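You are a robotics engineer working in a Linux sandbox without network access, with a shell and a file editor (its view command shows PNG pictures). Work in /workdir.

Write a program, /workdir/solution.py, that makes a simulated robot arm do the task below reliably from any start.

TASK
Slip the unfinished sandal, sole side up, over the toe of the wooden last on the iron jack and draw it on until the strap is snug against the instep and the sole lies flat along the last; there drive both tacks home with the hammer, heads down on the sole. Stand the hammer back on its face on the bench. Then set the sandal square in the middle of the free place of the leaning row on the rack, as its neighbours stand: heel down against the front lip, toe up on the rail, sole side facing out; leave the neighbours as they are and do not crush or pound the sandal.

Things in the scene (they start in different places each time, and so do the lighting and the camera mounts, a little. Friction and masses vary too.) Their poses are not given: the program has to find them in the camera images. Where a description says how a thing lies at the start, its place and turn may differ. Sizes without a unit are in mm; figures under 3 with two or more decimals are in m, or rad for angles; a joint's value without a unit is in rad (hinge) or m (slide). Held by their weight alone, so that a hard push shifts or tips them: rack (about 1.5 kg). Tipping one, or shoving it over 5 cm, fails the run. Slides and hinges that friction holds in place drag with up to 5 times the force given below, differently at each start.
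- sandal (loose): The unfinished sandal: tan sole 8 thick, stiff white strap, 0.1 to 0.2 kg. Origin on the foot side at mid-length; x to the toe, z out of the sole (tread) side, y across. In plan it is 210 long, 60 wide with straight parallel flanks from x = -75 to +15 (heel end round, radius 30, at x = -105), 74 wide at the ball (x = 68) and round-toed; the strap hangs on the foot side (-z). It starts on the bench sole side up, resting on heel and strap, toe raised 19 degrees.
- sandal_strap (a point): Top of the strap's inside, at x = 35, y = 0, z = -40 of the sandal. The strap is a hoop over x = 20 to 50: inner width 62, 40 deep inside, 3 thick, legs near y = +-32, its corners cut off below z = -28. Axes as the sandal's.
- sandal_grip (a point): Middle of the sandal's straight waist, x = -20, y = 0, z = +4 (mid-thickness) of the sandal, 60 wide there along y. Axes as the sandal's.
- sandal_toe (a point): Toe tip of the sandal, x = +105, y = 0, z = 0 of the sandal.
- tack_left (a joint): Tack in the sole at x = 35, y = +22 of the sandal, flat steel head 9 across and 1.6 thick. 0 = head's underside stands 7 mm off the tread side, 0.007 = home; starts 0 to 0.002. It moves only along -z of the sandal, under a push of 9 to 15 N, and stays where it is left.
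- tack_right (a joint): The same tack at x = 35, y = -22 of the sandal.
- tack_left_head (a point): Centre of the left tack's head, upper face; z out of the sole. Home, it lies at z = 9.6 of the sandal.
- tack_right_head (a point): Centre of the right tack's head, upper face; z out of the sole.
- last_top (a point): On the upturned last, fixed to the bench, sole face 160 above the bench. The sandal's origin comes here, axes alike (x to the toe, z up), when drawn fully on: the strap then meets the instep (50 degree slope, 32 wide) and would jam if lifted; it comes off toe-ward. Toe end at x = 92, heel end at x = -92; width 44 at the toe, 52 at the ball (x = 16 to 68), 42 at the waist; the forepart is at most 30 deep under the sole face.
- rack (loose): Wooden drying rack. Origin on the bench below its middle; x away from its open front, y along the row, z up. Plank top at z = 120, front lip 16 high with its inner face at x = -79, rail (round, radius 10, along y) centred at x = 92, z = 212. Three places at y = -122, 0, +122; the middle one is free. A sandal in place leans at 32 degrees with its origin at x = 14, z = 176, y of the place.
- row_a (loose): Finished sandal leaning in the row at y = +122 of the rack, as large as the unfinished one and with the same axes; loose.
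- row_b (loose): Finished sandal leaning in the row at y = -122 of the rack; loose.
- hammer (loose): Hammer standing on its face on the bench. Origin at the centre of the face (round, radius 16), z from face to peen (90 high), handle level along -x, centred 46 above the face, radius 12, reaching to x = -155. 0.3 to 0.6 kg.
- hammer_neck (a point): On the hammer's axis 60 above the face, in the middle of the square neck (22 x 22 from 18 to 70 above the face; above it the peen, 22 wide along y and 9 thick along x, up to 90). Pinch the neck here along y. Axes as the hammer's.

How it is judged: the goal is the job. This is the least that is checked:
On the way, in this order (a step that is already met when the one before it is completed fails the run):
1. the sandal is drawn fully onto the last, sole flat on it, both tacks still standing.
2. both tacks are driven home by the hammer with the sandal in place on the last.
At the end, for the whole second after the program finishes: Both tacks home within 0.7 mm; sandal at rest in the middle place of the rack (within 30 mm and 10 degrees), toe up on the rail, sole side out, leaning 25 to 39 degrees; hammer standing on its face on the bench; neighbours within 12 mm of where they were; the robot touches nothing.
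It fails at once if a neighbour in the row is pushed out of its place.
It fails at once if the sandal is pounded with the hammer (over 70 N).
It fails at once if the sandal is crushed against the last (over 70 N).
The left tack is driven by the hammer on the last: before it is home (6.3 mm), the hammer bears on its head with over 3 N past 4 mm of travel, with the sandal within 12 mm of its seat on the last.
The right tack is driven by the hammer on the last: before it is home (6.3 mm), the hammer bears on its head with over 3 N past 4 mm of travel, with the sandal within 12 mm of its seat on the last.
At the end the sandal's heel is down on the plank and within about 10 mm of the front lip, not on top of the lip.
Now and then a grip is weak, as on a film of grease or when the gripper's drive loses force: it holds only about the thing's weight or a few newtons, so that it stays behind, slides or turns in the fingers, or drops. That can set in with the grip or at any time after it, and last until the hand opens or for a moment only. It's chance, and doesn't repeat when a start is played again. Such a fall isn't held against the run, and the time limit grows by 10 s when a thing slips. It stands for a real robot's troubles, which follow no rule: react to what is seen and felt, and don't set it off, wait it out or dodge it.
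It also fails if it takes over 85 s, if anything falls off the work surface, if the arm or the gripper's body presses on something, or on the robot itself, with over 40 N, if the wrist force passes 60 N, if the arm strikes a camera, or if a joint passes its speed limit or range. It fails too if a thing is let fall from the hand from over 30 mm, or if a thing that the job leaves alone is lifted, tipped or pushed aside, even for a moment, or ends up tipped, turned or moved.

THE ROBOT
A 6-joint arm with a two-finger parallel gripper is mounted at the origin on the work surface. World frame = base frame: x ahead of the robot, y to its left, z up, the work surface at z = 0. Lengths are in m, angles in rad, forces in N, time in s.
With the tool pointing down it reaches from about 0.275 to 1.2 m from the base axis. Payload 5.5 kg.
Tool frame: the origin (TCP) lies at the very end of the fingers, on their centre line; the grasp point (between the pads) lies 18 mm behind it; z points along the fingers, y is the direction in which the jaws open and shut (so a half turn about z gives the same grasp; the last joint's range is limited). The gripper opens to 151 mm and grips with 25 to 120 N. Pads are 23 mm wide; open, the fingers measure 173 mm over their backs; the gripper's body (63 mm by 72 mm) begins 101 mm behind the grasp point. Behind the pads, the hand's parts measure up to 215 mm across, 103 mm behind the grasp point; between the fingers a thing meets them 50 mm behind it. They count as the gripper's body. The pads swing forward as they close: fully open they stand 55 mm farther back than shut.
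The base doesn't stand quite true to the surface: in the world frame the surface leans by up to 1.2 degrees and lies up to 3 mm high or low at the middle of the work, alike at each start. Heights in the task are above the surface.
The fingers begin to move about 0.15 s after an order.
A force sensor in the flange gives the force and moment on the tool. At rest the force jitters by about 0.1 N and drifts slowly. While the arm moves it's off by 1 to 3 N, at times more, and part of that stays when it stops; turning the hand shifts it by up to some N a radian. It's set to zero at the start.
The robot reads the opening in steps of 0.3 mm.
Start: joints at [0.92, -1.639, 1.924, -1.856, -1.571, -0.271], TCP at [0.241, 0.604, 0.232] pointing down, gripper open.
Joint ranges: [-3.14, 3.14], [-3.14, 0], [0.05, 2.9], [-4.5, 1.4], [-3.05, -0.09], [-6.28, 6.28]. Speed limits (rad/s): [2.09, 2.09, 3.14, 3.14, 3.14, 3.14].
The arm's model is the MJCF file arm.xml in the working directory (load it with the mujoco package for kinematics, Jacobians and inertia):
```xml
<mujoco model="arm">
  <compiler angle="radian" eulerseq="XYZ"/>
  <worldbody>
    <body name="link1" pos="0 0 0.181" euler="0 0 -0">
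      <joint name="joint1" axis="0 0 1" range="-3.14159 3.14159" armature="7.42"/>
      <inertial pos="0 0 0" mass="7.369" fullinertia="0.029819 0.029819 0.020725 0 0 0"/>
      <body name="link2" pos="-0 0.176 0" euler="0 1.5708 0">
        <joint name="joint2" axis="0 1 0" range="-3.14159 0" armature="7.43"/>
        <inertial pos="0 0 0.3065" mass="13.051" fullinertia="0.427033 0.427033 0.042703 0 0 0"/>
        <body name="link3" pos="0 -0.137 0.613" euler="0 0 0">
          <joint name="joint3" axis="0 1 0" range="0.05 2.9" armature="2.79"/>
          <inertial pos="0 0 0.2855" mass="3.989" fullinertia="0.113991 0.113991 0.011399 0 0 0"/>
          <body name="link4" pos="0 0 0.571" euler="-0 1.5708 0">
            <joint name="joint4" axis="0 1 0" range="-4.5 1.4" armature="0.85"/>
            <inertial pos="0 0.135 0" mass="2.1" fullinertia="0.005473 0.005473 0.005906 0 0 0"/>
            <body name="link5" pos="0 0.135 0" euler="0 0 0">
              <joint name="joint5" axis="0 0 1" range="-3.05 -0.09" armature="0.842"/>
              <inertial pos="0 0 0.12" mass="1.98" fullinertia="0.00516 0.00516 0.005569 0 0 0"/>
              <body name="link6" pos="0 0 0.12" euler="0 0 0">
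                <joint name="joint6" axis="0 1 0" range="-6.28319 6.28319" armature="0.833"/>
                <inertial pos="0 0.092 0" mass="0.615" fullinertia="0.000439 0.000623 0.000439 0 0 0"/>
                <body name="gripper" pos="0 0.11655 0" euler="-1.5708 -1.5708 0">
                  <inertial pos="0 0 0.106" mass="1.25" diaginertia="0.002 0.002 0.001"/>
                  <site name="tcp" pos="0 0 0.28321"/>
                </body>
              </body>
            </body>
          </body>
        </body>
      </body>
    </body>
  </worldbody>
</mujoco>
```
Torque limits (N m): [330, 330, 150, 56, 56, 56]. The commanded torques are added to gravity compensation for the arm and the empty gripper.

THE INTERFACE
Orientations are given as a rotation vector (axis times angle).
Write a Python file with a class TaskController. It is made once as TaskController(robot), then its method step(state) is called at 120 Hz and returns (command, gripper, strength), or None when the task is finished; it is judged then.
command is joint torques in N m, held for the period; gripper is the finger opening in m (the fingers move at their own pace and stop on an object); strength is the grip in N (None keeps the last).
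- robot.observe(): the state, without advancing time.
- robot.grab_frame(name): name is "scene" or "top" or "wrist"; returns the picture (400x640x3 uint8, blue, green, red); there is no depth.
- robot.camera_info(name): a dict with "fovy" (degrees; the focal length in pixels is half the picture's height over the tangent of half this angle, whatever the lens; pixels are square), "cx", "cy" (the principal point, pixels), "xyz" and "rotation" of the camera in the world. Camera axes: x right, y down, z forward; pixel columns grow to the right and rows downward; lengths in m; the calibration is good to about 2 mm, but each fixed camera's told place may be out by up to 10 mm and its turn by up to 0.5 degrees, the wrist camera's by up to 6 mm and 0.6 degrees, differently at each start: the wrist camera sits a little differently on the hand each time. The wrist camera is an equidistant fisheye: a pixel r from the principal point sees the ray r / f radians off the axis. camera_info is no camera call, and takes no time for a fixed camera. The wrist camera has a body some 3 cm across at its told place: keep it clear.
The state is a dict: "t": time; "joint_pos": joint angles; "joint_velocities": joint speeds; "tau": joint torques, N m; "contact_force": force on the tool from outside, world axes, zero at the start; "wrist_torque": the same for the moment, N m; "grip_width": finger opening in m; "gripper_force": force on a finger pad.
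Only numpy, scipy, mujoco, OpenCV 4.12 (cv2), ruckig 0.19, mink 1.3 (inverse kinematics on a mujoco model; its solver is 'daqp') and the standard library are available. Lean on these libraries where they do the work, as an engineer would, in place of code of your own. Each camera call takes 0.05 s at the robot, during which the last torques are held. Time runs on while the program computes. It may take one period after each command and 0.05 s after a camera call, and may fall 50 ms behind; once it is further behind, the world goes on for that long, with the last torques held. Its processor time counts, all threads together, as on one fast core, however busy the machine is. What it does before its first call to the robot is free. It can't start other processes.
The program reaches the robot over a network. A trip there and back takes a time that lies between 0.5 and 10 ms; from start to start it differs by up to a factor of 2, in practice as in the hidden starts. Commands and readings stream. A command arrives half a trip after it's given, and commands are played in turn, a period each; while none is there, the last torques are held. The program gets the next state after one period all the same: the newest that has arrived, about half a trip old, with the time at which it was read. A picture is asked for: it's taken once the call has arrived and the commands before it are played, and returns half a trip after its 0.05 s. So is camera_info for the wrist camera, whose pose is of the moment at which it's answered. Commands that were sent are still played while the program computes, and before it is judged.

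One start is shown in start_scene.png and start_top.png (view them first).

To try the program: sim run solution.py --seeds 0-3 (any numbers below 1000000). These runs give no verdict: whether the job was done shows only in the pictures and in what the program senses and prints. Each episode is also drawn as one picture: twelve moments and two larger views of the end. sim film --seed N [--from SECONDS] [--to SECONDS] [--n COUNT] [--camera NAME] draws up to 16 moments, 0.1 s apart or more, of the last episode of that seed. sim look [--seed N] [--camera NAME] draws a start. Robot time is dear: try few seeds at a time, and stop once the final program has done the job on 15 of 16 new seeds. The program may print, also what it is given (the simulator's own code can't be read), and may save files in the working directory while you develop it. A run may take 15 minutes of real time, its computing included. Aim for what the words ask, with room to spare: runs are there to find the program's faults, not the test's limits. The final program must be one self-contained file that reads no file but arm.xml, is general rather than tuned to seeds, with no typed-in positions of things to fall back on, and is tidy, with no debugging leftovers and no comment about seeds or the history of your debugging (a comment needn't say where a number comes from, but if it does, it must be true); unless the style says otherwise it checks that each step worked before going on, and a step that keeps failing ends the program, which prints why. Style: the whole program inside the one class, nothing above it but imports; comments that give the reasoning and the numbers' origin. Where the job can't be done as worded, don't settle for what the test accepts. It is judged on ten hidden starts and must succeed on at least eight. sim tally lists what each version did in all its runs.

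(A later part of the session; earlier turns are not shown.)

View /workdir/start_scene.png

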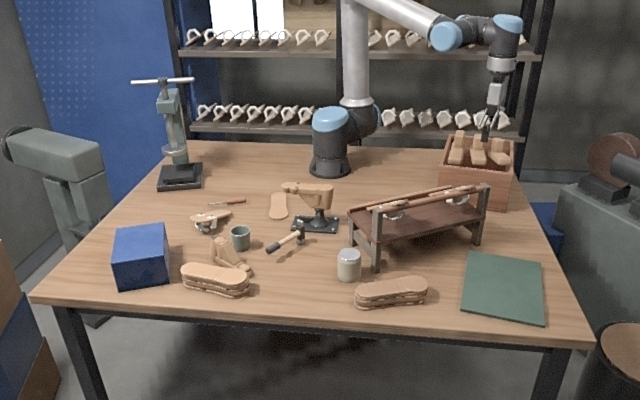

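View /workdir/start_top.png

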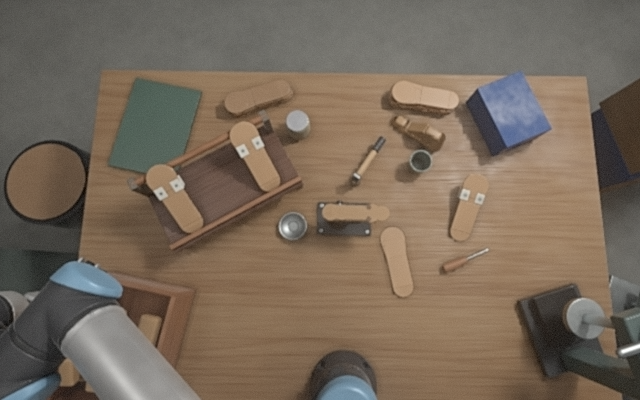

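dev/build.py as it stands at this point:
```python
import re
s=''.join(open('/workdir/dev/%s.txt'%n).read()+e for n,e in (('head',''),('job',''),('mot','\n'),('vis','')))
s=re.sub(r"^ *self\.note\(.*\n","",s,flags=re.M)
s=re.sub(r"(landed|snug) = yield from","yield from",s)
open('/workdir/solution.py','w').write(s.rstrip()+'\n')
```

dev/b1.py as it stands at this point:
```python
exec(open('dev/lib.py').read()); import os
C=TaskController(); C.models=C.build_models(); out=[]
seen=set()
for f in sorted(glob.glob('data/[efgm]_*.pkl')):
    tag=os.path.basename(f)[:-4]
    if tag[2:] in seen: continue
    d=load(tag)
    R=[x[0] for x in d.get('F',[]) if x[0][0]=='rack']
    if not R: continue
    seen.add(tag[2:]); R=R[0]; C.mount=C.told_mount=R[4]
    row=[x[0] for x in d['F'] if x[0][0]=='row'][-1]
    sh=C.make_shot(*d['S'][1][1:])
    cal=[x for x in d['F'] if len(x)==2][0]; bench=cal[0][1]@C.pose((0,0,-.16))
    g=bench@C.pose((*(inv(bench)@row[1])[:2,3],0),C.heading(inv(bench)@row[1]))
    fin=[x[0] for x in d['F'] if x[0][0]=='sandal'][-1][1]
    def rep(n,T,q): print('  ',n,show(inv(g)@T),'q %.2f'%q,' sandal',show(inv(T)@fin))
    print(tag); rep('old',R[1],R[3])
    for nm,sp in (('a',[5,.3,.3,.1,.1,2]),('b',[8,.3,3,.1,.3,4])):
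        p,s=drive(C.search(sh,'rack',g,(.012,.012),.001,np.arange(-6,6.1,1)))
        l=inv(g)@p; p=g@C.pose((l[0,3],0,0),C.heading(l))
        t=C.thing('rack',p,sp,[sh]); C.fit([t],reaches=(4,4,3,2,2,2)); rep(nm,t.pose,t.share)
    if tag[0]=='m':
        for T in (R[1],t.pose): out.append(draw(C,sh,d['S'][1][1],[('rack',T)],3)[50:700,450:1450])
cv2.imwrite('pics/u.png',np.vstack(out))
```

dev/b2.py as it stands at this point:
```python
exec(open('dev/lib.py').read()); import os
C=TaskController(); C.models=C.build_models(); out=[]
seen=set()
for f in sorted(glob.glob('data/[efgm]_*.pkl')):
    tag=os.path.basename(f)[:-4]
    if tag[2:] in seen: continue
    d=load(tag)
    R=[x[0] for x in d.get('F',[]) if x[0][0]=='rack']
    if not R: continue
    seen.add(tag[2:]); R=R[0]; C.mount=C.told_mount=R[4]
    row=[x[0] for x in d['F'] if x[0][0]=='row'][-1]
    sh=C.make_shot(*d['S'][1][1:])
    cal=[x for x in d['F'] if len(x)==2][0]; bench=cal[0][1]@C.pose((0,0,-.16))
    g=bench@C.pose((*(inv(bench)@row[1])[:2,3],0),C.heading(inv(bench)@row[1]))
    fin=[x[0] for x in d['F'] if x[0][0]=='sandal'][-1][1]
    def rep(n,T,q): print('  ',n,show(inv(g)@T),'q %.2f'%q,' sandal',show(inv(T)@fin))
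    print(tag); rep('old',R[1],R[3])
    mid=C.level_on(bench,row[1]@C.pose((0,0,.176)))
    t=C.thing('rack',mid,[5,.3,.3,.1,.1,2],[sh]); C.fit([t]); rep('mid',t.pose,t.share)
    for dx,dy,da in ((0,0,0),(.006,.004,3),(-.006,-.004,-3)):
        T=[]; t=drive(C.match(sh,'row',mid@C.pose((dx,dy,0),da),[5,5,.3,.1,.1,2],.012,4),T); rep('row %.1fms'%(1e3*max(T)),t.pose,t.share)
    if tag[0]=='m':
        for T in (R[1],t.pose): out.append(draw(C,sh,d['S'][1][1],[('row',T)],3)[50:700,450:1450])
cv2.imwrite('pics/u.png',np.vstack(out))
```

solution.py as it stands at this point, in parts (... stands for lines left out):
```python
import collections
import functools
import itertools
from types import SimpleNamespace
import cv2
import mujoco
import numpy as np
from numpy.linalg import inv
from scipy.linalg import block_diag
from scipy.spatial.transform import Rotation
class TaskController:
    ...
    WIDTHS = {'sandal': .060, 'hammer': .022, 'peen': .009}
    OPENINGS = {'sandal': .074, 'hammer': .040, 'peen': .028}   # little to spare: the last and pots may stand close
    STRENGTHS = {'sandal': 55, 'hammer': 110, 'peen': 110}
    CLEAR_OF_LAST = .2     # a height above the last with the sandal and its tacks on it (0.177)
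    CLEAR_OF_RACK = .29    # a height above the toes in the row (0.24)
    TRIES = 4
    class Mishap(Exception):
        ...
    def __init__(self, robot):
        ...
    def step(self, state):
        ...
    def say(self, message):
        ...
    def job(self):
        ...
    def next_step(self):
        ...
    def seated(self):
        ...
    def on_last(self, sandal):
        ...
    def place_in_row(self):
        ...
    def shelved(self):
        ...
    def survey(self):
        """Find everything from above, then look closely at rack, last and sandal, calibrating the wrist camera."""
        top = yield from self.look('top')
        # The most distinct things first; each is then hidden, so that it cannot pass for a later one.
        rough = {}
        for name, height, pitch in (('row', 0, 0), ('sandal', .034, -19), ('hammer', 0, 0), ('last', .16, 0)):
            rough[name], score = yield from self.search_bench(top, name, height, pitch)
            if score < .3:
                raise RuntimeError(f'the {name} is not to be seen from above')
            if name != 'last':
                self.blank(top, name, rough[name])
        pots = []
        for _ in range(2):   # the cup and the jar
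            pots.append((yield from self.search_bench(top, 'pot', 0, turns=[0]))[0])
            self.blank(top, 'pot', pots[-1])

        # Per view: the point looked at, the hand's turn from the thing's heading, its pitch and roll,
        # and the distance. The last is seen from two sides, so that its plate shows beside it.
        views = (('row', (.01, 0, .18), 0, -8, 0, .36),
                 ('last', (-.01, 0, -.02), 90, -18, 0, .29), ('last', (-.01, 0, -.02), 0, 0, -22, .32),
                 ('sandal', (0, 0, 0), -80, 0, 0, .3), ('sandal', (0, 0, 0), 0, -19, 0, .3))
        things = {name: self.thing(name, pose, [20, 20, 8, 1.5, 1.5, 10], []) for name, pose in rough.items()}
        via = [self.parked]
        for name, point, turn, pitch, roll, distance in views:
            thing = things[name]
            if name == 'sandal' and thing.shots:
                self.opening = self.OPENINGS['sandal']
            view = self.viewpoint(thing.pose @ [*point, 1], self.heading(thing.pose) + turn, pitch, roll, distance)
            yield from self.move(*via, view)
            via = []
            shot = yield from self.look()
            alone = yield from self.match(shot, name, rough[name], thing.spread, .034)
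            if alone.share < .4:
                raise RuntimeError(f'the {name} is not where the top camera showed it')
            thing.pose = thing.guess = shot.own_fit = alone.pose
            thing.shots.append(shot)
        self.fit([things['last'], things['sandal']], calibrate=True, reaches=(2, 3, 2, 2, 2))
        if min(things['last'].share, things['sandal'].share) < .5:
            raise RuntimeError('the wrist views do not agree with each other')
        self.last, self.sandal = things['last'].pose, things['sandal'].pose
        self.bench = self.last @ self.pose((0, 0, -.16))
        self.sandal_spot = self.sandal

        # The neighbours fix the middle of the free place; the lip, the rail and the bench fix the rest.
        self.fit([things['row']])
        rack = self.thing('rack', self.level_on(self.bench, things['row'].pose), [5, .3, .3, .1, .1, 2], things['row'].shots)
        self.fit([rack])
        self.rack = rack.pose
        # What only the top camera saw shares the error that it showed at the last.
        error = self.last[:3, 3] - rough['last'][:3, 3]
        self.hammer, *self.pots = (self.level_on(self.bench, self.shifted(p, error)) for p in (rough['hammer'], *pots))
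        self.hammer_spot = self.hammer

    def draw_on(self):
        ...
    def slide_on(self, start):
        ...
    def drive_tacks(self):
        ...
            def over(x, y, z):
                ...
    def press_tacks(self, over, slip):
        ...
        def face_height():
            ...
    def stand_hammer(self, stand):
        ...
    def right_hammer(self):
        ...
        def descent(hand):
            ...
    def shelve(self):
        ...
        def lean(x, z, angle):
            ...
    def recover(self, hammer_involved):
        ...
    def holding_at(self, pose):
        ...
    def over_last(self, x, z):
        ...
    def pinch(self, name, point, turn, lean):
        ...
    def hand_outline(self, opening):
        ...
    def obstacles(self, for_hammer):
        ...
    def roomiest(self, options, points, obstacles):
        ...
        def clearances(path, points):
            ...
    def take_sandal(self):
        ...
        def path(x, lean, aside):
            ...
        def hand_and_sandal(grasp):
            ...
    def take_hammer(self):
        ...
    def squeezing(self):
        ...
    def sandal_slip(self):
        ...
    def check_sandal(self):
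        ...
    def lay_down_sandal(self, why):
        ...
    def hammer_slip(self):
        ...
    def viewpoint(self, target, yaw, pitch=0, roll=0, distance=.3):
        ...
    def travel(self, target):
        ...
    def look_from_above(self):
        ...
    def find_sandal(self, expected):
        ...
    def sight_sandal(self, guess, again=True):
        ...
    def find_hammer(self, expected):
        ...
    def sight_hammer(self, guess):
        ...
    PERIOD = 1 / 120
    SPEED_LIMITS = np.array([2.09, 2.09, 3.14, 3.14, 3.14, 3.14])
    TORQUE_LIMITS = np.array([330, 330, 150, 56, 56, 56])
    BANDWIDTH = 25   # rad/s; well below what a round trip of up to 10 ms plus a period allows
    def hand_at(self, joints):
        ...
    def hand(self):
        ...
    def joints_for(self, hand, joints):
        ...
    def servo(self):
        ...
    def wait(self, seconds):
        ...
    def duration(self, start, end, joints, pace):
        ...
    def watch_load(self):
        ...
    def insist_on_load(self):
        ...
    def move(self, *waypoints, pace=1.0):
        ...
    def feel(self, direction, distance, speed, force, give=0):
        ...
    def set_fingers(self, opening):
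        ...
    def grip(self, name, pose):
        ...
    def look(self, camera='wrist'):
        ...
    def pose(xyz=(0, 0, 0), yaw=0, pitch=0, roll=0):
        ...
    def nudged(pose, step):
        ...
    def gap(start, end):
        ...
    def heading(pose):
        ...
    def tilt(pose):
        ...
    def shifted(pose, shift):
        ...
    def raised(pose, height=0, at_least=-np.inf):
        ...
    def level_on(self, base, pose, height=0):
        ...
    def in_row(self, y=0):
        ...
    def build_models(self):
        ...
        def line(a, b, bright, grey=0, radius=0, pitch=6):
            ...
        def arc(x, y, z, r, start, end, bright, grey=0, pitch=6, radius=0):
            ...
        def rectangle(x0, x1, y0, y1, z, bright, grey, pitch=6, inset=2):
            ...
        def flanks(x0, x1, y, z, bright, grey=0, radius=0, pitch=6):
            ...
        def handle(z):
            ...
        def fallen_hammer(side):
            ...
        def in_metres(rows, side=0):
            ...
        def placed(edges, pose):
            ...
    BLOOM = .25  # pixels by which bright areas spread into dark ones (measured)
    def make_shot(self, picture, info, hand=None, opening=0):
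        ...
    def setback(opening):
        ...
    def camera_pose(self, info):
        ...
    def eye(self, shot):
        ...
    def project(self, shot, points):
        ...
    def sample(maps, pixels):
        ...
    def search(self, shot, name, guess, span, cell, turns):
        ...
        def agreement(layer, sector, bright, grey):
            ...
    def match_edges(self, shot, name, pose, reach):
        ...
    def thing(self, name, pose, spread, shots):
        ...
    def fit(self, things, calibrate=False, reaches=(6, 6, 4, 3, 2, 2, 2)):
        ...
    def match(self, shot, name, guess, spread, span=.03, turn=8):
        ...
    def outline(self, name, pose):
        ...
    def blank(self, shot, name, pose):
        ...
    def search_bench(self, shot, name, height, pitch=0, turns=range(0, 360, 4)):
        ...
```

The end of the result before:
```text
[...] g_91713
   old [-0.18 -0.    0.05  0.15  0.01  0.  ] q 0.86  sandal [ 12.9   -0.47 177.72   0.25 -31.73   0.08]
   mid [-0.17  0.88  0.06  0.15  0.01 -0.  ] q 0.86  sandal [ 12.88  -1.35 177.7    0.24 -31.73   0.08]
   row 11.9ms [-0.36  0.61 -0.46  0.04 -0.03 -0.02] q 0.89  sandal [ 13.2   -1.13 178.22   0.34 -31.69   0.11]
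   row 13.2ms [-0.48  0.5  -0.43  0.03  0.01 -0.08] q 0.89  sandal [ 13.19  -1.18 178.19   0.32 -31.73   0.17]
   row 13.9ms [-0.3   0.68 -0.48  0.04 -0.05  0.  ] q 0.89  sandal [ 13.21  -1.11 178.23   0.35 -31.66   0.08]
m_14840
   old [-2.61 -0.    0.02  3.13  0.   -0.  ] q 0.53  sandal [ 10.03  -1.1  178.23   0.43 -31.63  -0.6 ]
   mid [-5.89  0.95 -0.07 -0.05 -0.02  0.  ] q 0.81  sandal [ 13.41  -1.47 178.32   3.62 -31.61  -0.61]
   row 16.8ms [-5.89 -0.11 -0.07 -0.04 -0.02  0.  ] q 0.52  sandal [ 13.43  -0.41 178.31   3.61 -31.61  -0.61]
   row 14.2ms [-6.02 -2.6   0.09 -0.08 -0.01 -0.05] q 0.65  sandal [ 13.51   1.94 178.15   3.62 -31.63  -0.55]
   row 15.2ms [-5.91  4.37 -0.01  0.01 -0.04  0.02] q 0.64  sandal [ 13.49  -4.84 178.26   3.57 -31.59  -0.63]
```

```bash
cd /workdir && grep -n -A8 "The neighbours fix" dev/job.txt && python3 - <<'E'
s=open('dev/b1.py').read()
i=s.index("    for nm,sp in"); j=s.index("    if tag[0]=='m'")
s=s[:i]+'''    mid=C.level_on(bench,row[1]@C.pose((0,0,.176)))
    for dx,dy,da in ((0,0,0),(.007,0,3),(-.007,0,-3)):
        m=mid@C.pose((dx,dy,0),da)
        T=[]; t=drive(C.match(sh,'rack',m,[5,.3,.3,.1,.1,2],.012,4),T); p=t.pose@C.pose((0,(inv(t.pose)@m)[1,3],0)); rep('%.1fms'%(1e3*max(T)),p,t.share)
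'''+s[j:]
open('dev/b2.py','w').write(s)
E
python3 dev/b2.py
```

```text
159:        # The neighbours fix the middle of the free place; the lip, the rail and the bench fix the rest.
160-        self.fit([things['row']])
161-        rack = self.thing('rack', self.level_on(self.bench, things['row'].pose), [5, .3, .3, .1, .1, 2], things['row'].shots)
162-        self.fit([rack])
163-        self.note('rack', things['row'], rack)
164-        self.rack = rack.pose
165-        # What only the top camera saw shares the error that it showed at the last.
166-        error = self.last[:3, 3] - rough['last'][:3, 3]
167-        self.hammer, *self.pots = (self.level_on(self.bench, self.shifted(p, error)) for p in (rough['hammer'], *pots))
e_16756
   old [ 0.34  0.    0.23  0.05  0.01 -0.02] q 0.81  sandal [ 14.59   0.52 178.94  -0.35 -31.94   0.16]
   6.8ms [ 0.37 -1.3   0.2   0.03  0.01 -0.  ] q 0.86  sandal [ 14.57   1.89 178.97  -0.31 -31.93   0.13]
   6.1ms [ 0.32 -1.3   0.29  0.03  0.04 -0.03] q 0.84  sandal [ 14.51   1.8  178.89  -0.32 -31.97   0.17]
   5.8ms [ 0.47 -1.3   0.04  0.02 -0.05  0.07] q 0.85  sandal [ 14.64   2.11 179.1   -0.25 -31.88   0.05]
f_24799
   old [-0.01 -0.    0.78  0.02  0.04  0.04] q 0.80  sandal [ 14.12  -0.17 178.96   0.21 -31.91   1.13]
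   5.3ms [-0.04 -1.48  0.11  0.04  0.02  0.  ] q 0.80  sandal [ 14.2    1.2  179.62   0.17 -31.89   1.18]
   5.1ms [-0.16 -1.49  0.16  0.04  0.08 -0.05] q 0.82  sandal [ 14.12   1.02 179.59   0.14 -31.95   1.24]
   5.5ms [ 0.03 -1.48  0.05  0.04 -0.01  0.04] q 0.82  sandal [ 14.22   1.29 179.67   0.18 -31.86   1.14]
f_37281
   old [-1.58 -0.    7.19 -0.    0.35  0.  ] q 0.81  sandal [ 11.49  -0.21 172.08   0.18 -31.88   0.12]
   5.8ms [-2.51 -0.86 -0.   -0.01  0.01  0.  ] q 0.91  sandal [ 13.44   0.66 179.2    0.19 -31.54   0.12]
   5.6ms [-2.65 -0.85  0.25 -0.05  0.05 -0.05] q 0.88  sandal [ 13.46   0.48 178.95   0.19 -31.58   0.18]
   5.7ms [-2.52 -0.87  0.08 -0.07 -0.    0.04] q 0.91  sandal [ 13.5    0.78 179.11   0.27 -31.52   0.08]
f_95178
   old [-0.4   0.    0.36  0.11  0.01 -0.02] q 0.73  sandal [ 13.48  -0.33 178.97   0.45 -31.48   1.21]
   5.4ms [-0.39 -1.23  0.12  0.1   0.01 -0.  ] q 0.73  sandal [ 13.48   0.97 179.2    0.46 -31.47   1.18]
   5.1ms [-0.52 -1.24  0.11  0.1   0.07 -0.06] q 0.77  sandal [ 13.41   0.8  179.23   0.44 -31.54   1.25]
   5.7ms [-0.35 -1.22 -0.01  0.09 -0.02  0.03] q 0.70  sandal [ 13.55   1.06 179.32   0.5  -31.44   1.15]
f_97942
   old [-0.49 -0.    0.33  0.05  0.01  0.03] q 0.91  sandal [ 13.7   -0.33 177.69   0.16 -31.69   0.61]
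   6.1ms [-0.53 -0.87 -0.1   0.08  0.01  0.  ] q 0.93  sandal [ 13.74   0.45 178.12   0.12 -31.69   0.64]
   5.5ms [-0.54 -0.88  0.06  0.08  0.04 -0.02] q 0.91  sandal [ 13.67   0.37 177.97   0.1  -31.72   0.67]
   5.6ms [-0.46 -0.87 -0.11  0.06 -0.02  0.03] q 0.91  sandal [ 13.75   0.54 178.13   0.16 -31.67   0.6 ]
g_00992
   old [-0.89 -0.   -0.16  0.04 -0.04  0.  ] q 0.97  sandal [ 13.8    0.3  176.9   -0.12 -31.58  -0.04]
   5.5ms [-0.86  0.03 -0.02  0.04 -0.05 -0.  ] q 0.92  sandal [ 13.77   0.25 176.76  -0.13 -31.58  -0.03]
   5.4ms [-0.96  0.03  0.01  0.04 -0.01 -0.07] q 0.95  sandal [ 13.76   0.07 176.74  -0.16 -31.61   0.04]
   5.5ms [-0.87  0.03 -0.23  0.02 -0.07  0.04] q 0.95  sandal [ 13.86   0.38 176.96  -0.07 -31.55  -0.08]
g_15761
   old [-0.24 -0.   -0.08  0.09 -0.02 -0.  ] q 0.86  sandal [ 13.64  -0.18 176.71   0.2  -31.64  -0.13]
   5.8ms [-0.24 -0.3  -0.    0.12 -0.02 -0.  ] q 0.84  sandal [ 13.64   0.11 176.63   0.17 -31.65  -0.13]
   5.6ms [-0.3  -0.31  0.13  0.16 -0.01 -0.05] q 0.85  sandal [ 13.67  -0.03 176.51   0.11 -31.66  -0.08]
   5.4ms [-0.22 -0.28 -0.15  0.14 -0.05  0.09] q 0.82  sandal [ 13.71   0.36 176.77   0.21 -31.61  -0.24]
g_27337
   old [ 0.72 -0.    0.04 -0.07  0.01 -0.  ] q 0.93  sandal [ 13.14   0.06 178.28   0.06 -31.99   0.24]
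   5.3ms [ 0.75  0.02  0.03 -0.07  0.01 -0.  ] q 0.96  sandal [ 13.1    0.04 178.29   0.06 -31.99   0.23]
   5.9ms [ 0.7   0.03  0.11 -0.06  0.03 -0.07] q 0.95  sandal [ 13.09  -0.17 178.21   0.01 -32.01   0.31]
   5.4ms [ 0.76  0.01 -0.07 -0.08  0.01  0.03] q 0.96  sandal [ 13.11   0.15 178.39   0.09 -31.98   0.2 ]
g_47133
   old [-1.28 -0.   -0.04  0.05 -0.01  0.  ] q 0.78  sandal [ 12.66  -0.28 178.35   0.34 -31.7    0.45]
   5.7ms [-1.3  -0.38 -0.11  0.02 -0.01  0.  ] q 0.77  sandal [ 12.68   0.12 178.43   0.37 -31.7    0.45]
   6.1ms [-1.36 -0.39  0.15  0.04  0.04 -0.07] q 0.80  sandal [ 12.59  -0.12 178.17   0.3  -31.75   0.54]
   5.8ms [-1.26 -0.38 -0.18  0.04 -0.03  0.04] q 0.78  sandal [ 12.72   0.22 178.49   0.37 -31.68   0.41]
g_52451
   old [-2.11 -0.   -0.11 -0.   -0.03 -0.  ] q 0.81  sandal [ 12.86   0.09 177.92   0.29 -31.59   0.21]
   6.2ms [-2.12  0.17 -0.16  0.02 -0.03 -0.  ] q 0.84  sandal [ 12.86  -0.08 177.96   0.28 -31.59   0.21]
   6.0ms [-2.21  0.16 -0.1   0.02  0.02 -0.07] q 0.81  sandal [ 12.81  -0.3  177.92   0.23 -31.64   0.29]
   6.0ms [-2.07  0.16 -0.22 -0.01 -0.04  0.04] q 0.84  sandal [ 12.86   0.05 178.03   0.33 -31.58   0.17]
g_91713
   old [-0.18 -0.    0.05  0.15  0.01  0.  ] q 0.86  sandal [ 12.9   -0.47 177.72   0.25 -31.73   0.08]
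   5.5ms [-0.2   0.88 -0.02  0.16  0.01 -0.  ] q 0.84  sandal [ 12.9   -1.36 177.78   0.23 -31.73   0.08]
   5.4ms [-0.22  0.86  0.21  0.16  0.04 -0.03] q 0.85  sandal [ 12.84  -1.43 177.56   0.21 -31.76   0.12]
   5.8ms [-0.11  0.9  -0.1   0.17 -0.04  0.06] q 0.84  sandal [ 12.97  -1.2  177.85   0.26 -31.68   0.01]
m_14840
   old [-2.61 -0.    0.02  3.13  0.   -0.  ] q 0.53  sandal [ 10.03  -1.1  178.23   0.43 -31.63  -0.6 ]
   5.7ms [-5.93  0.95 -0.23 -0.01 -0.02  0.  ] q 0.80  sandal [ 13.45  -1.48 178.47   3.58 -31.61  -0.6 ]
   5.7ms [-5.96  0.95  0.06 -0.04  0.03 -0.06] q 0.85  sandal [ 13.33  -1.68 178.19   3.57 -31.67  -0.53]
   6.1ms [-5.85  0.94 -0.14 -0.06 -0.04  0.03] q 0.82  sandal [ 13.44  -1.36 178.38   3.65 -31.59  -0.64]
```

```bash
cd /workdir && python3 - <<'E'
f='dev/job.txt'; s=open(f).read()
a=s[s.index("        # The neighbours fix the middle"):s.index("        # What only the top camera saw")]
b='''        # The neighbours fix only the middle of the free place, since they do not stand quite true;
        # the lip, the rail and the bench fix the rest.
        self.fit([things['row']])
        middle = self.level_on(self.bench, things['row'].pose @ self.in_row())
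        middle = self.level_on(self.bench, things['row'].pose @ self.pose((0, 0, .176)))
        rack = yield from self.match(things['row'].shots[0], 'rack', middle, [5, .3, .3, .1, .1, 2], .012, 4)
        self.note('rack', things['row'], rack)
        if rack.share < .45:
            raise RuntimeError("the rack's lip and rail are not to be seen")
        self.rack = rack.pose @ self.pose((0, (inv(rack.pose) @ middle)[1, 3], 0))
'''.replace("        middle = self.level_on(self.bench, things['row'].pose @ self.in_row())\n","")
open(f,'w').write(s.replace(a,b))
E
python3 dev/build.py; sim run solution.py --seeds 204-207
```

```text
seed 204: ran (58.91 s)
  peaks (forces smoothed over 0.04 s; joint_speed as a share of its limit): {'wrist_N': 18.94, 'joint_speed': 0.7}
  printed:
    29.8 s: the hammer slipped or a tack did not stop at home; gripping afresh
    57.6 s: done: tacks home, hammer standing, sandal -0.0 mm and -0.2 deg off the middle, leaning 31.6 deg, heel -1.0 mm from the lip
seed 205: ran (54.4 s)
  peaks (forces smoothed over 0.04 s; joint_speed as a share of its limit): {'wrist_N': 21.0, 'joint_speed': 0.7}
  printed:
    53.1 s: done: tacks home, hammer standing, sandal -1.0 mm and 0.4 deg off the middle, leaning 31.9 deg, heel -1.0 mm from the lip
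seed 206: ran (53.66 s)
  peaks (forces smoothed over 0.04 s; joint_speed as a share of its limit): {'wrist_N': 19.83, 'joint_speed': 0.69}
  printed:
    52.4 s: done: tacks home, hammer standing, sandal 0.3 mm and 0.1 deg off the middle, leaning 31.7 deg, heel -1.3 mm from the lip
seed 207: ran (53.26 s)
  peaks (forces smoothed over 0.04 s; joint_speed as a share of its limit): {'wrist_N': 19.76, 'joint_speed': 0.68}
  printed:
    52.0 s: done: tacks home, hammer standing, sandal -0.6 mm and 0.2 deg off the middle, leaning 31.5 deg, heel -1.5 mm from the lip
seed 204 drawn, picture: /workdir/pics/film_49_204.png
seed 205 drawn, picture: /workdir/pics/film_49_205.png
seed 206 drawn, picture: /workdir/pics/film_49_206.png
seed 207 drawn, picture: /workdir/pics/film_49_207.png
4 run
```

```bash
cd /workdir && sim run solution.py --seeds 208-211; cat > dev/ends.py <<'E'
import cv2,sys,glob,os,numpy as np
rows=[]
for s in sys.argv[1:]:
    f=max(glob.glob('pics/film_*_%s.png'%s),key=os.path.getmtime); im=cv2.imread(f)[675:].copy()
    cv2.putText(im,s,(10,60),0,1,(0,255,255),2); rows.append(im[40:400])
rows=[np.hstack([r[:,100:600],r[:,660:1100]]) for r in rows]
cv2.imwrite('pics/ends.png',np.vstack([np.hstack(rows[i:i+2]) for i in range(0,len(rows),2)]))
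E
python3 dev/ends.py 204 205 206 207 208 209 210 211
```

View /workdir/pics/ends.png

```text
seed 208: ran (66.93 s)
  peaks (forces smoothed over 0.04 s; joint_speed as a share of its limit): {'wrist_N': 19.79, 'joint_speed': 0.69}
  printed:
    37.5 s: the hammer slipped or a tack did not stop at home; gripping afresh
    65.6 s: done: tacks home, hammer standing, sandal -0.8 mm and 0.4 deg off the middle, leaning 31.7 deg, heel -1.3 mm from the lip
seed 209: ran (52.32 s)
  peaks (forces smoothed over 0.04 s; joint_speed as a share of its limit): {'wrist_N': 18.74, 'joint_speed': 0.68}
  printed:
    51.0 s: done: tacks home, hammer standing, sandal -0.2 mm and 0.1 deg off the middle, leaning 31.5 deg, heel -1.8 mm from the lip
seed 210: ran (54.13 s)
  peaks (forces smoothed over 0.04 s; joint_speed as a share of its limit): {'wrist_N': 20.22, 'joint_speed': 0.69}
  printed:
    52.8 s: done: tacks home, hammer standing, sandal 0.2 mm and 0.3 deg off the middle, leaning 31.5 deg, heel -1.4 mm from the lip
seed 211: ran (53.02 s)
  peaks (forces smoothed over 0.04 s; joint_speed as a share of its limit): {'wrist_N': 20.59, 'joint_speed': 0.69}
  printed:
    51.7 s: done: tacks home, hammer standing, sandal -0.7 mm and -0.1 deg off the middle, leaning 31.8 deg, heel -1.1 mm from the lip
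seed 208 drawn, picture: /workdir/pics/film_53_208.png
seed 209 drawn, picture: /workdir/pics/film_53_209.png
seed 210 drawn, picture: /workdir/pics/film_53_210.png
seed 211 drawn, picture: /workdir/pics/film_53_211.png
4 run
```

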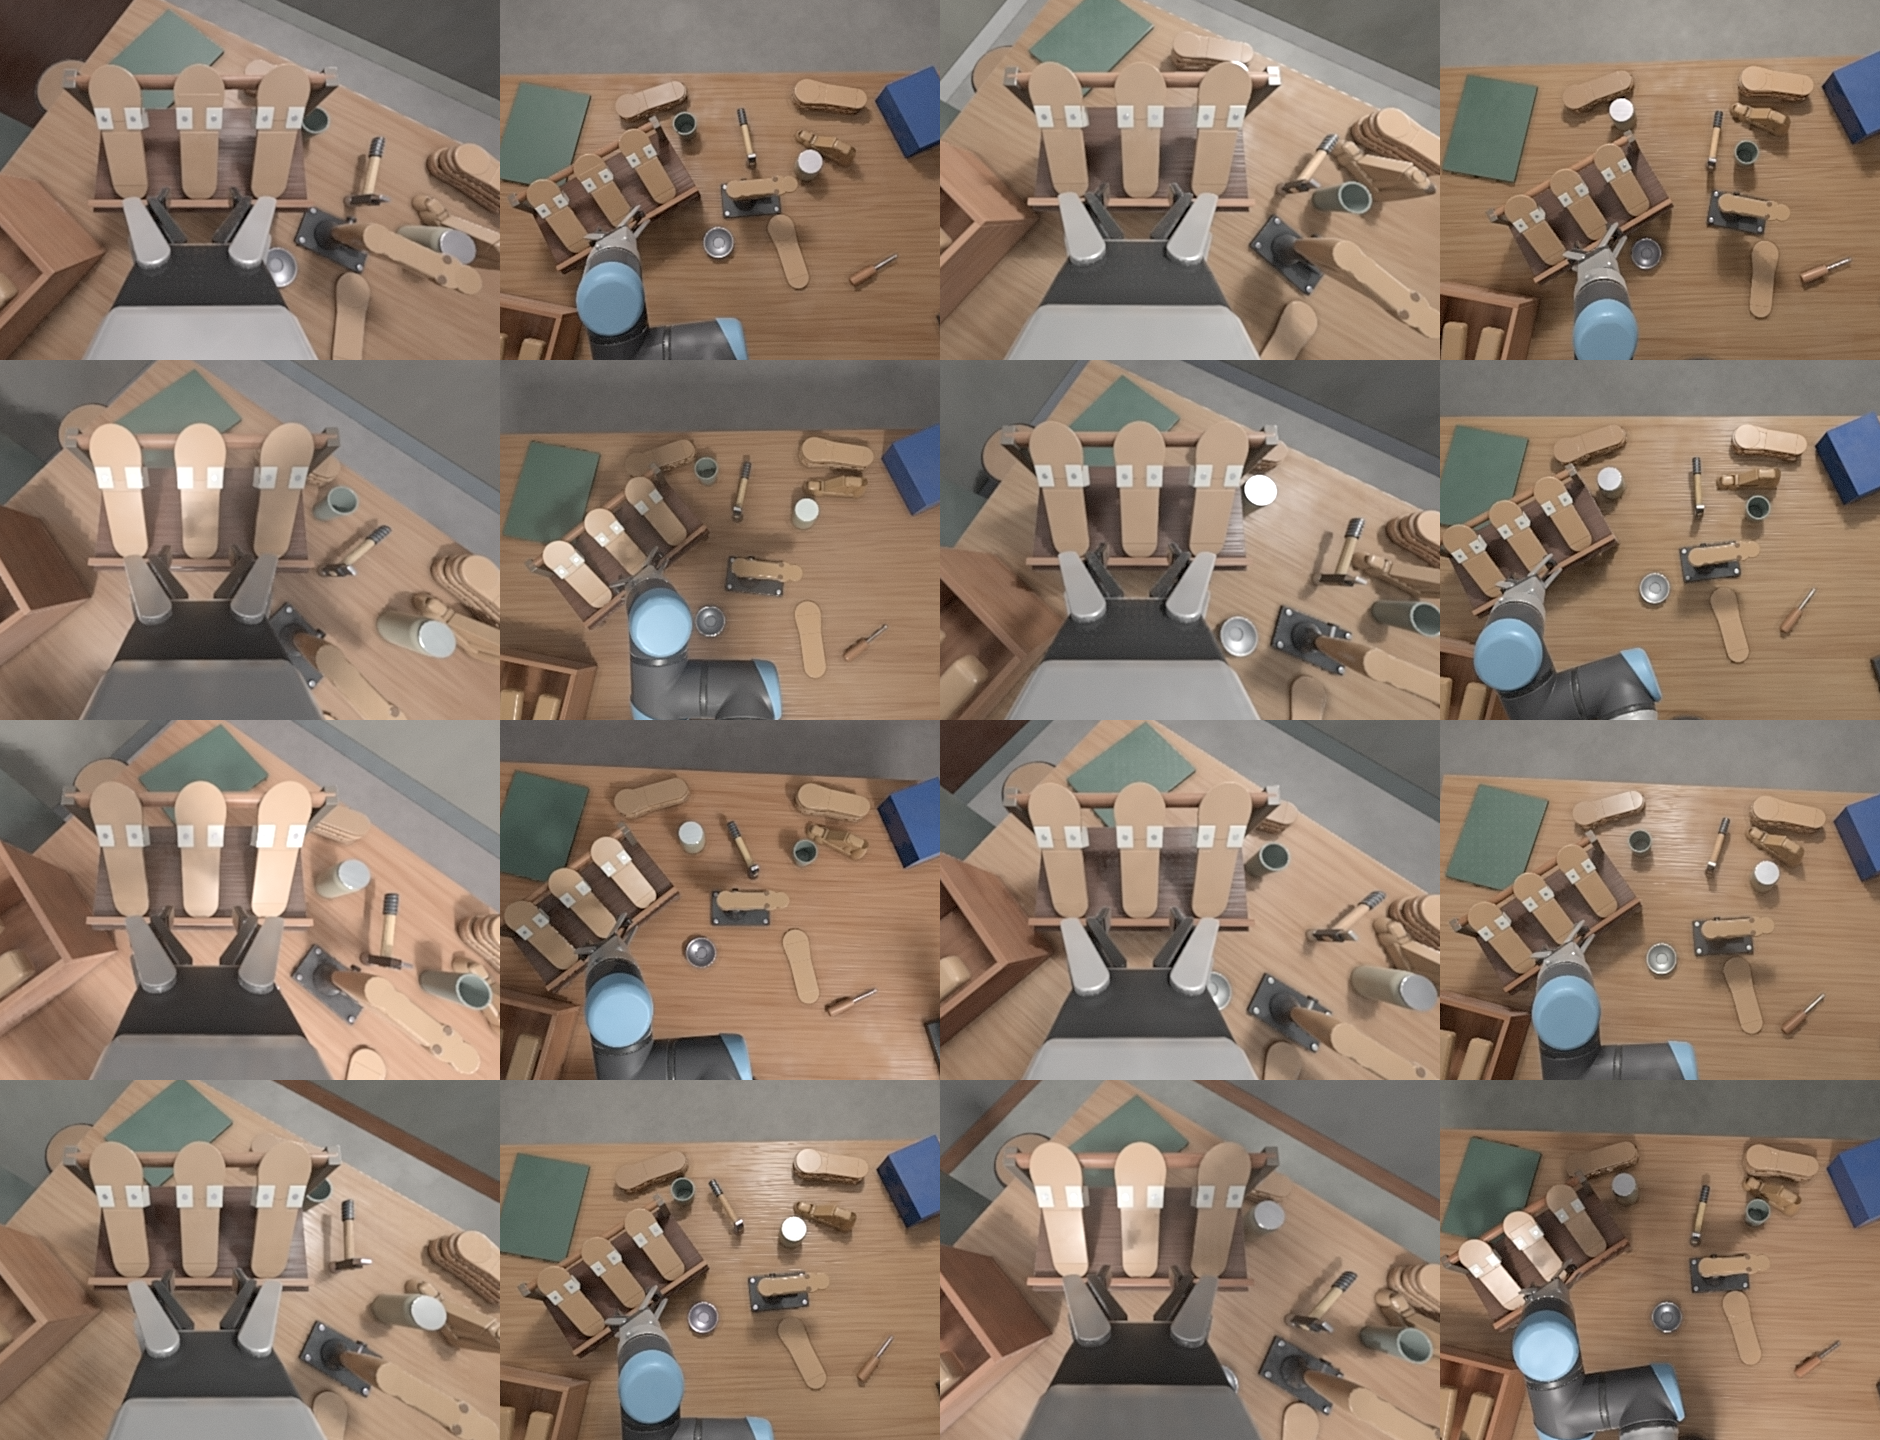

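```bash
cd /workdir && sim run solution.py --seeds 212-215 | grep -v drawn
```

```text
seed 212: ran (53.6 s)
  peaks (forces smoothed over 0.04 s; joint_speed as a share of its limit): {'wrist_N': 19.24, 'joint_speed': 0.7}
  printed:
    52.3 s: done: tacks home, hammer standing, sandal 0.2 mm and -0.3 deg off the middle, leaning 31.6 deg, heel -1.1 mm from the lip
seed 213: ran (55.98 s)
  peaks (forces smoothed over 0.04 s; joint_speed as a share of its limit): {'wrist_N': 19.7, 'joint_speed': 0.69}
  printed:
    54.7 s: done: tacks home, hammer standing, sandal -0.5 mm and 0.3 deg off the middle, leaning 31.8 deg, heel -0.8 mm from the lip
seed 214: ran (50.11 s)
  peaks (forces smoothed over 0.04 s; joint_speed as a share of its limit): {'wrist_N': 19.49, 'joint_speed': 0.7}
  printed:
    48.8 s: done: tacks home, hammer standing, sandal -0.5 mm and 0.5 deg off the middle, leaning 31.4 deg, heel -1.6 mm from the lip
seed 215: ran (52.21 s)
  peaks (forces smoothed over 0.04 s; joint_speed as a share of its limit): {'wrist_N': 20.03, 'joint_speed': 0.69}
  printed:
    50.9 s: done: tacks home, hammer standing, sandal -0.0 mm and 0.4 deg off the middle, leaning 31.7 deg, heel -0.7 mm from the lip
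4 run
```

```bash
cd /workdir && sim run solution.py --seeds 216-219 | grep -v drawn; python3 dev/ends.py 212 213 214 215 216 217 218 219; sim tally | tail -5
```

View /workdir/pics/ends.png

```text
seed 216: ran (53.93 s)
  peaks (forces smoothed over 0.04 s; joint_speed as a share of its limit): {'wrist_N': 20.16, 'joint_speed': 0.7}
  printed:
    52.6 s: done: tacks home, hammer standing, sandal 0.0 mm and 0.2 deg off the middle, leaning 31.2 deg, heel -1.3 mm from the lip
seed 217: ran (52.46 s)
  peaks (forces smoothed over 0.04 s; joint_speed as a share of its limit): {'wrist_N': 20.34, 'joint_speed': 0.67}
  printed:
    51.2 s: done: tacks home, hammer standing, sandal -0.0 mm and 0.2 deg off the middle, leaning 31.5 deg, heel -1.7 mm from the lip
seed 218: ran (53.66 s)
  peaks (forces smoothed over 0.04 s; joint_speed as a share of its limit): {'wrist_N': 18.67, 'joint_speed': 0.7}
  printed:
    52.4 s: done: tacks home, hammer standing, sandal -0.0 mm and 0.2 deg off the middle, leaning 31.6 deg, heel -0.7 mm from the lip
seed 219: ran (52.3 s)
  peaks (forces smoothed over 0.04 s; joint_speed as a share of its limit): {'wrist_N': 21.5, 'joint_speed': 0.7}
  printed:
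    51.0 s: done: tacks home, hammer standing, sandal -0.6 mm and 0.1 deg off the middle, leaning 31.7 deg, heel -2.2 mm from the lip
4 run
version 21, dev/run_k1.py: 1 runs, on seeds 102; peak wrist force 20 N, highest fall 33 mm, largest shift of a thing to be left alone 0 mm
version 22, dev/run_k2.py: 1 runs, on seeds 105; peak wrist force 20 N, highest fall 168 mm, largest shift of a thing to be left alone 0 mm
version 23, solution.py: 4 runs, on seeds 200-203; peak wrist force 20 N, highest fall 0 mm, largest shift of a thing to be left alone 0 mm
version 24, dev/run.py: 1 runs, on seeds 201; peak wrist force 21 N, highest fall 0 mm, largest shift of a thing to be left alone 0 mm
version 25, solution.py as it stands: 16 runs, on seeds 204-219; peak wrist force 22 N, highest fall 0 mm, largest shift of a thing to be left alone 18 mm
```

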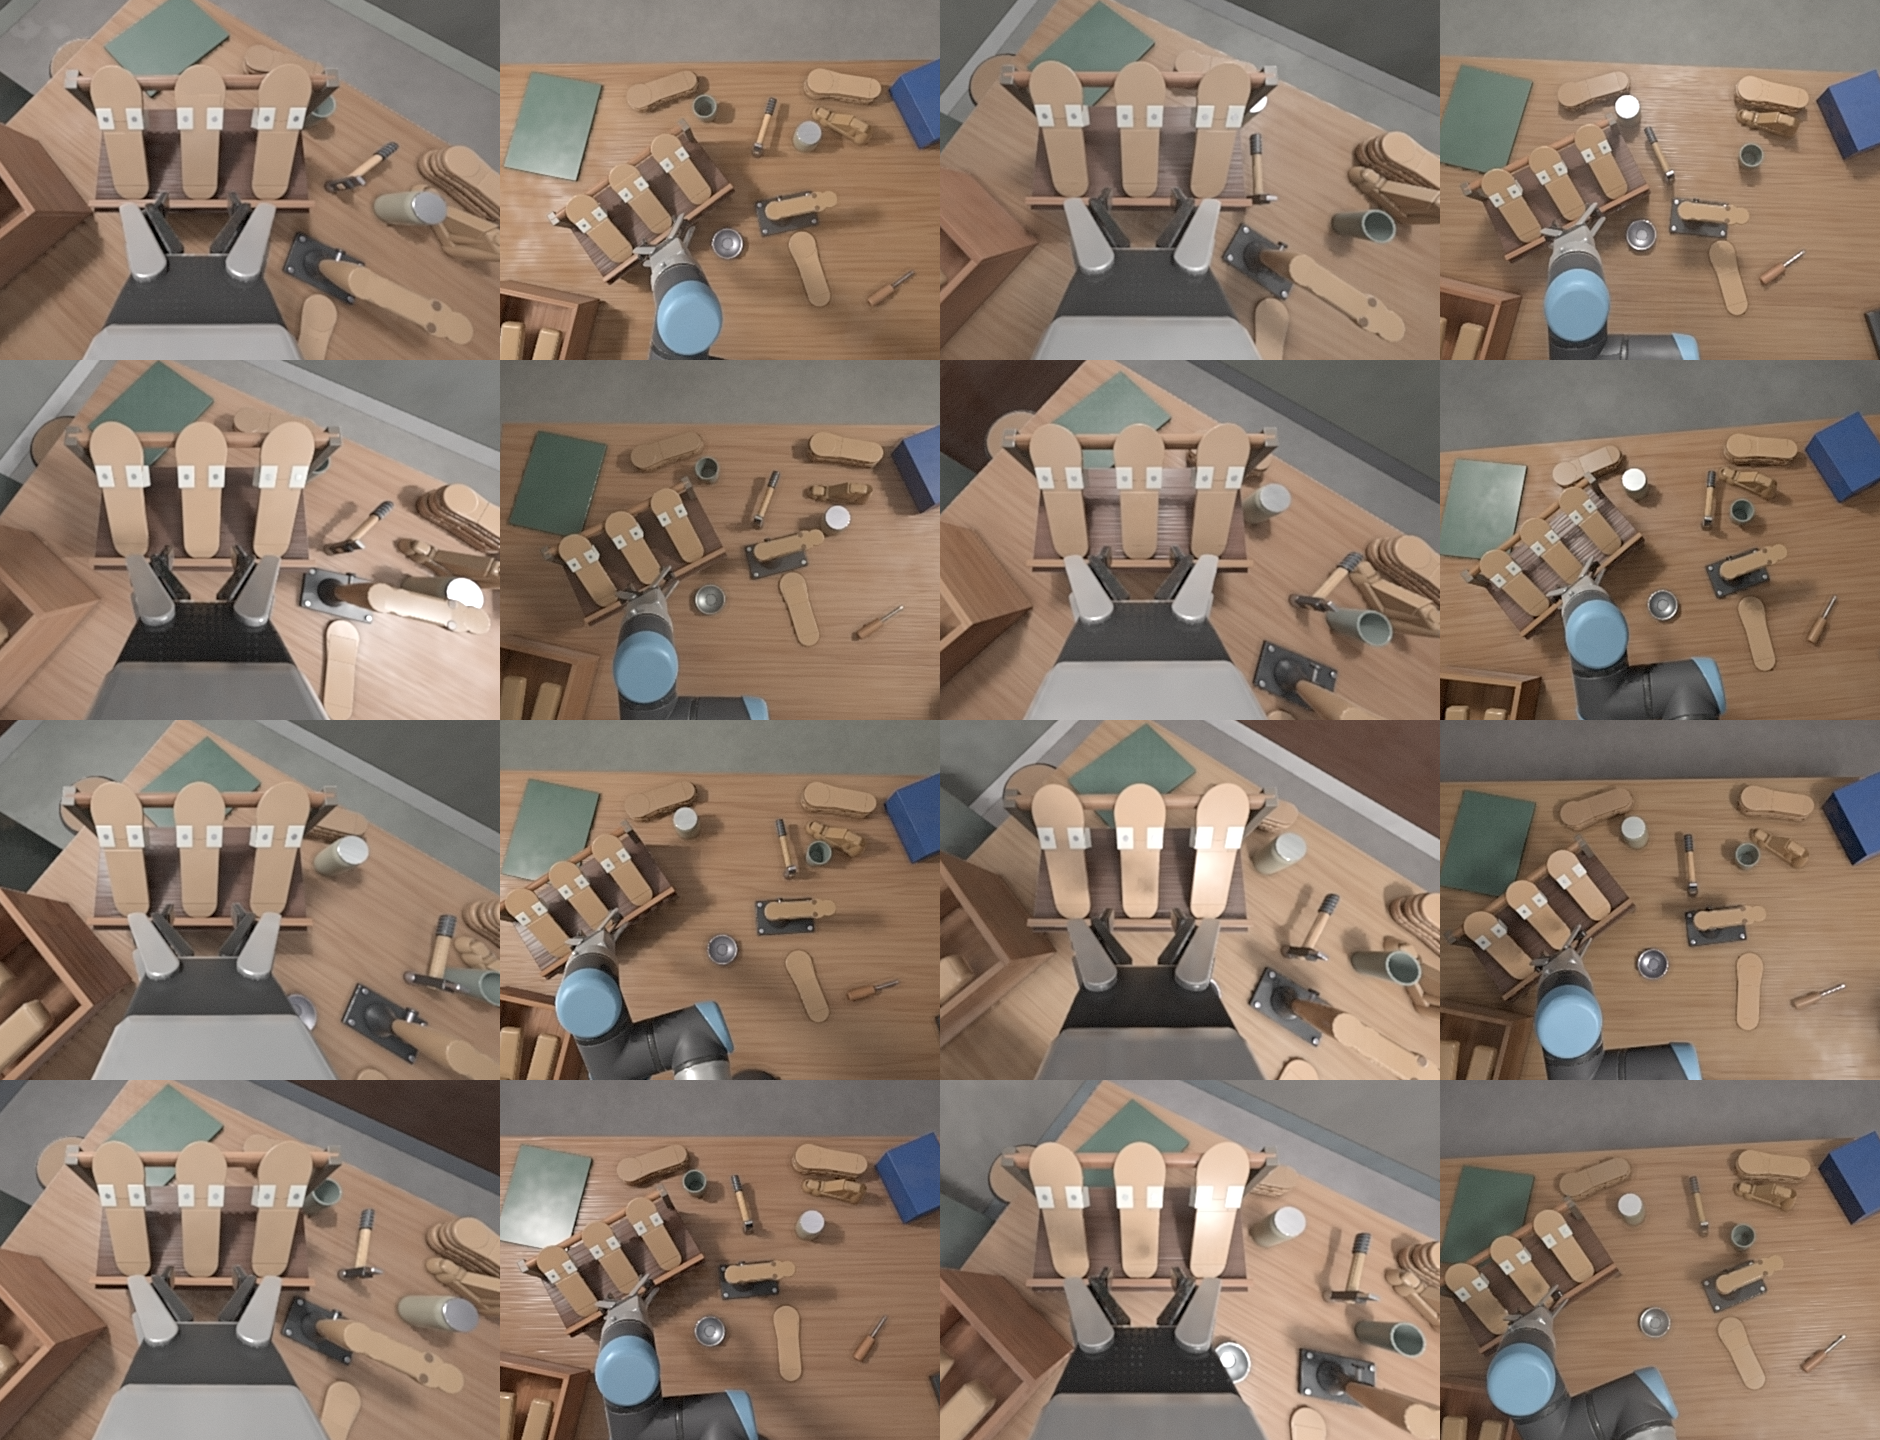

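```bash
cd /workdir && sim film --seed 216 --camera top --n 2; sim film --help 2>&1 | head -20
```

```text
picture: /workdir/pics/part_4_216.png
usage: sim film [-h] [--seed SEED] [--from START] [--to STOP] [--n N]
                [--camera CAMERA]

options:
  -h, --help       show this help message and exit
  --seed SEED
  --from START
  --to STOP
  --n N
  --camera CAMERA
```

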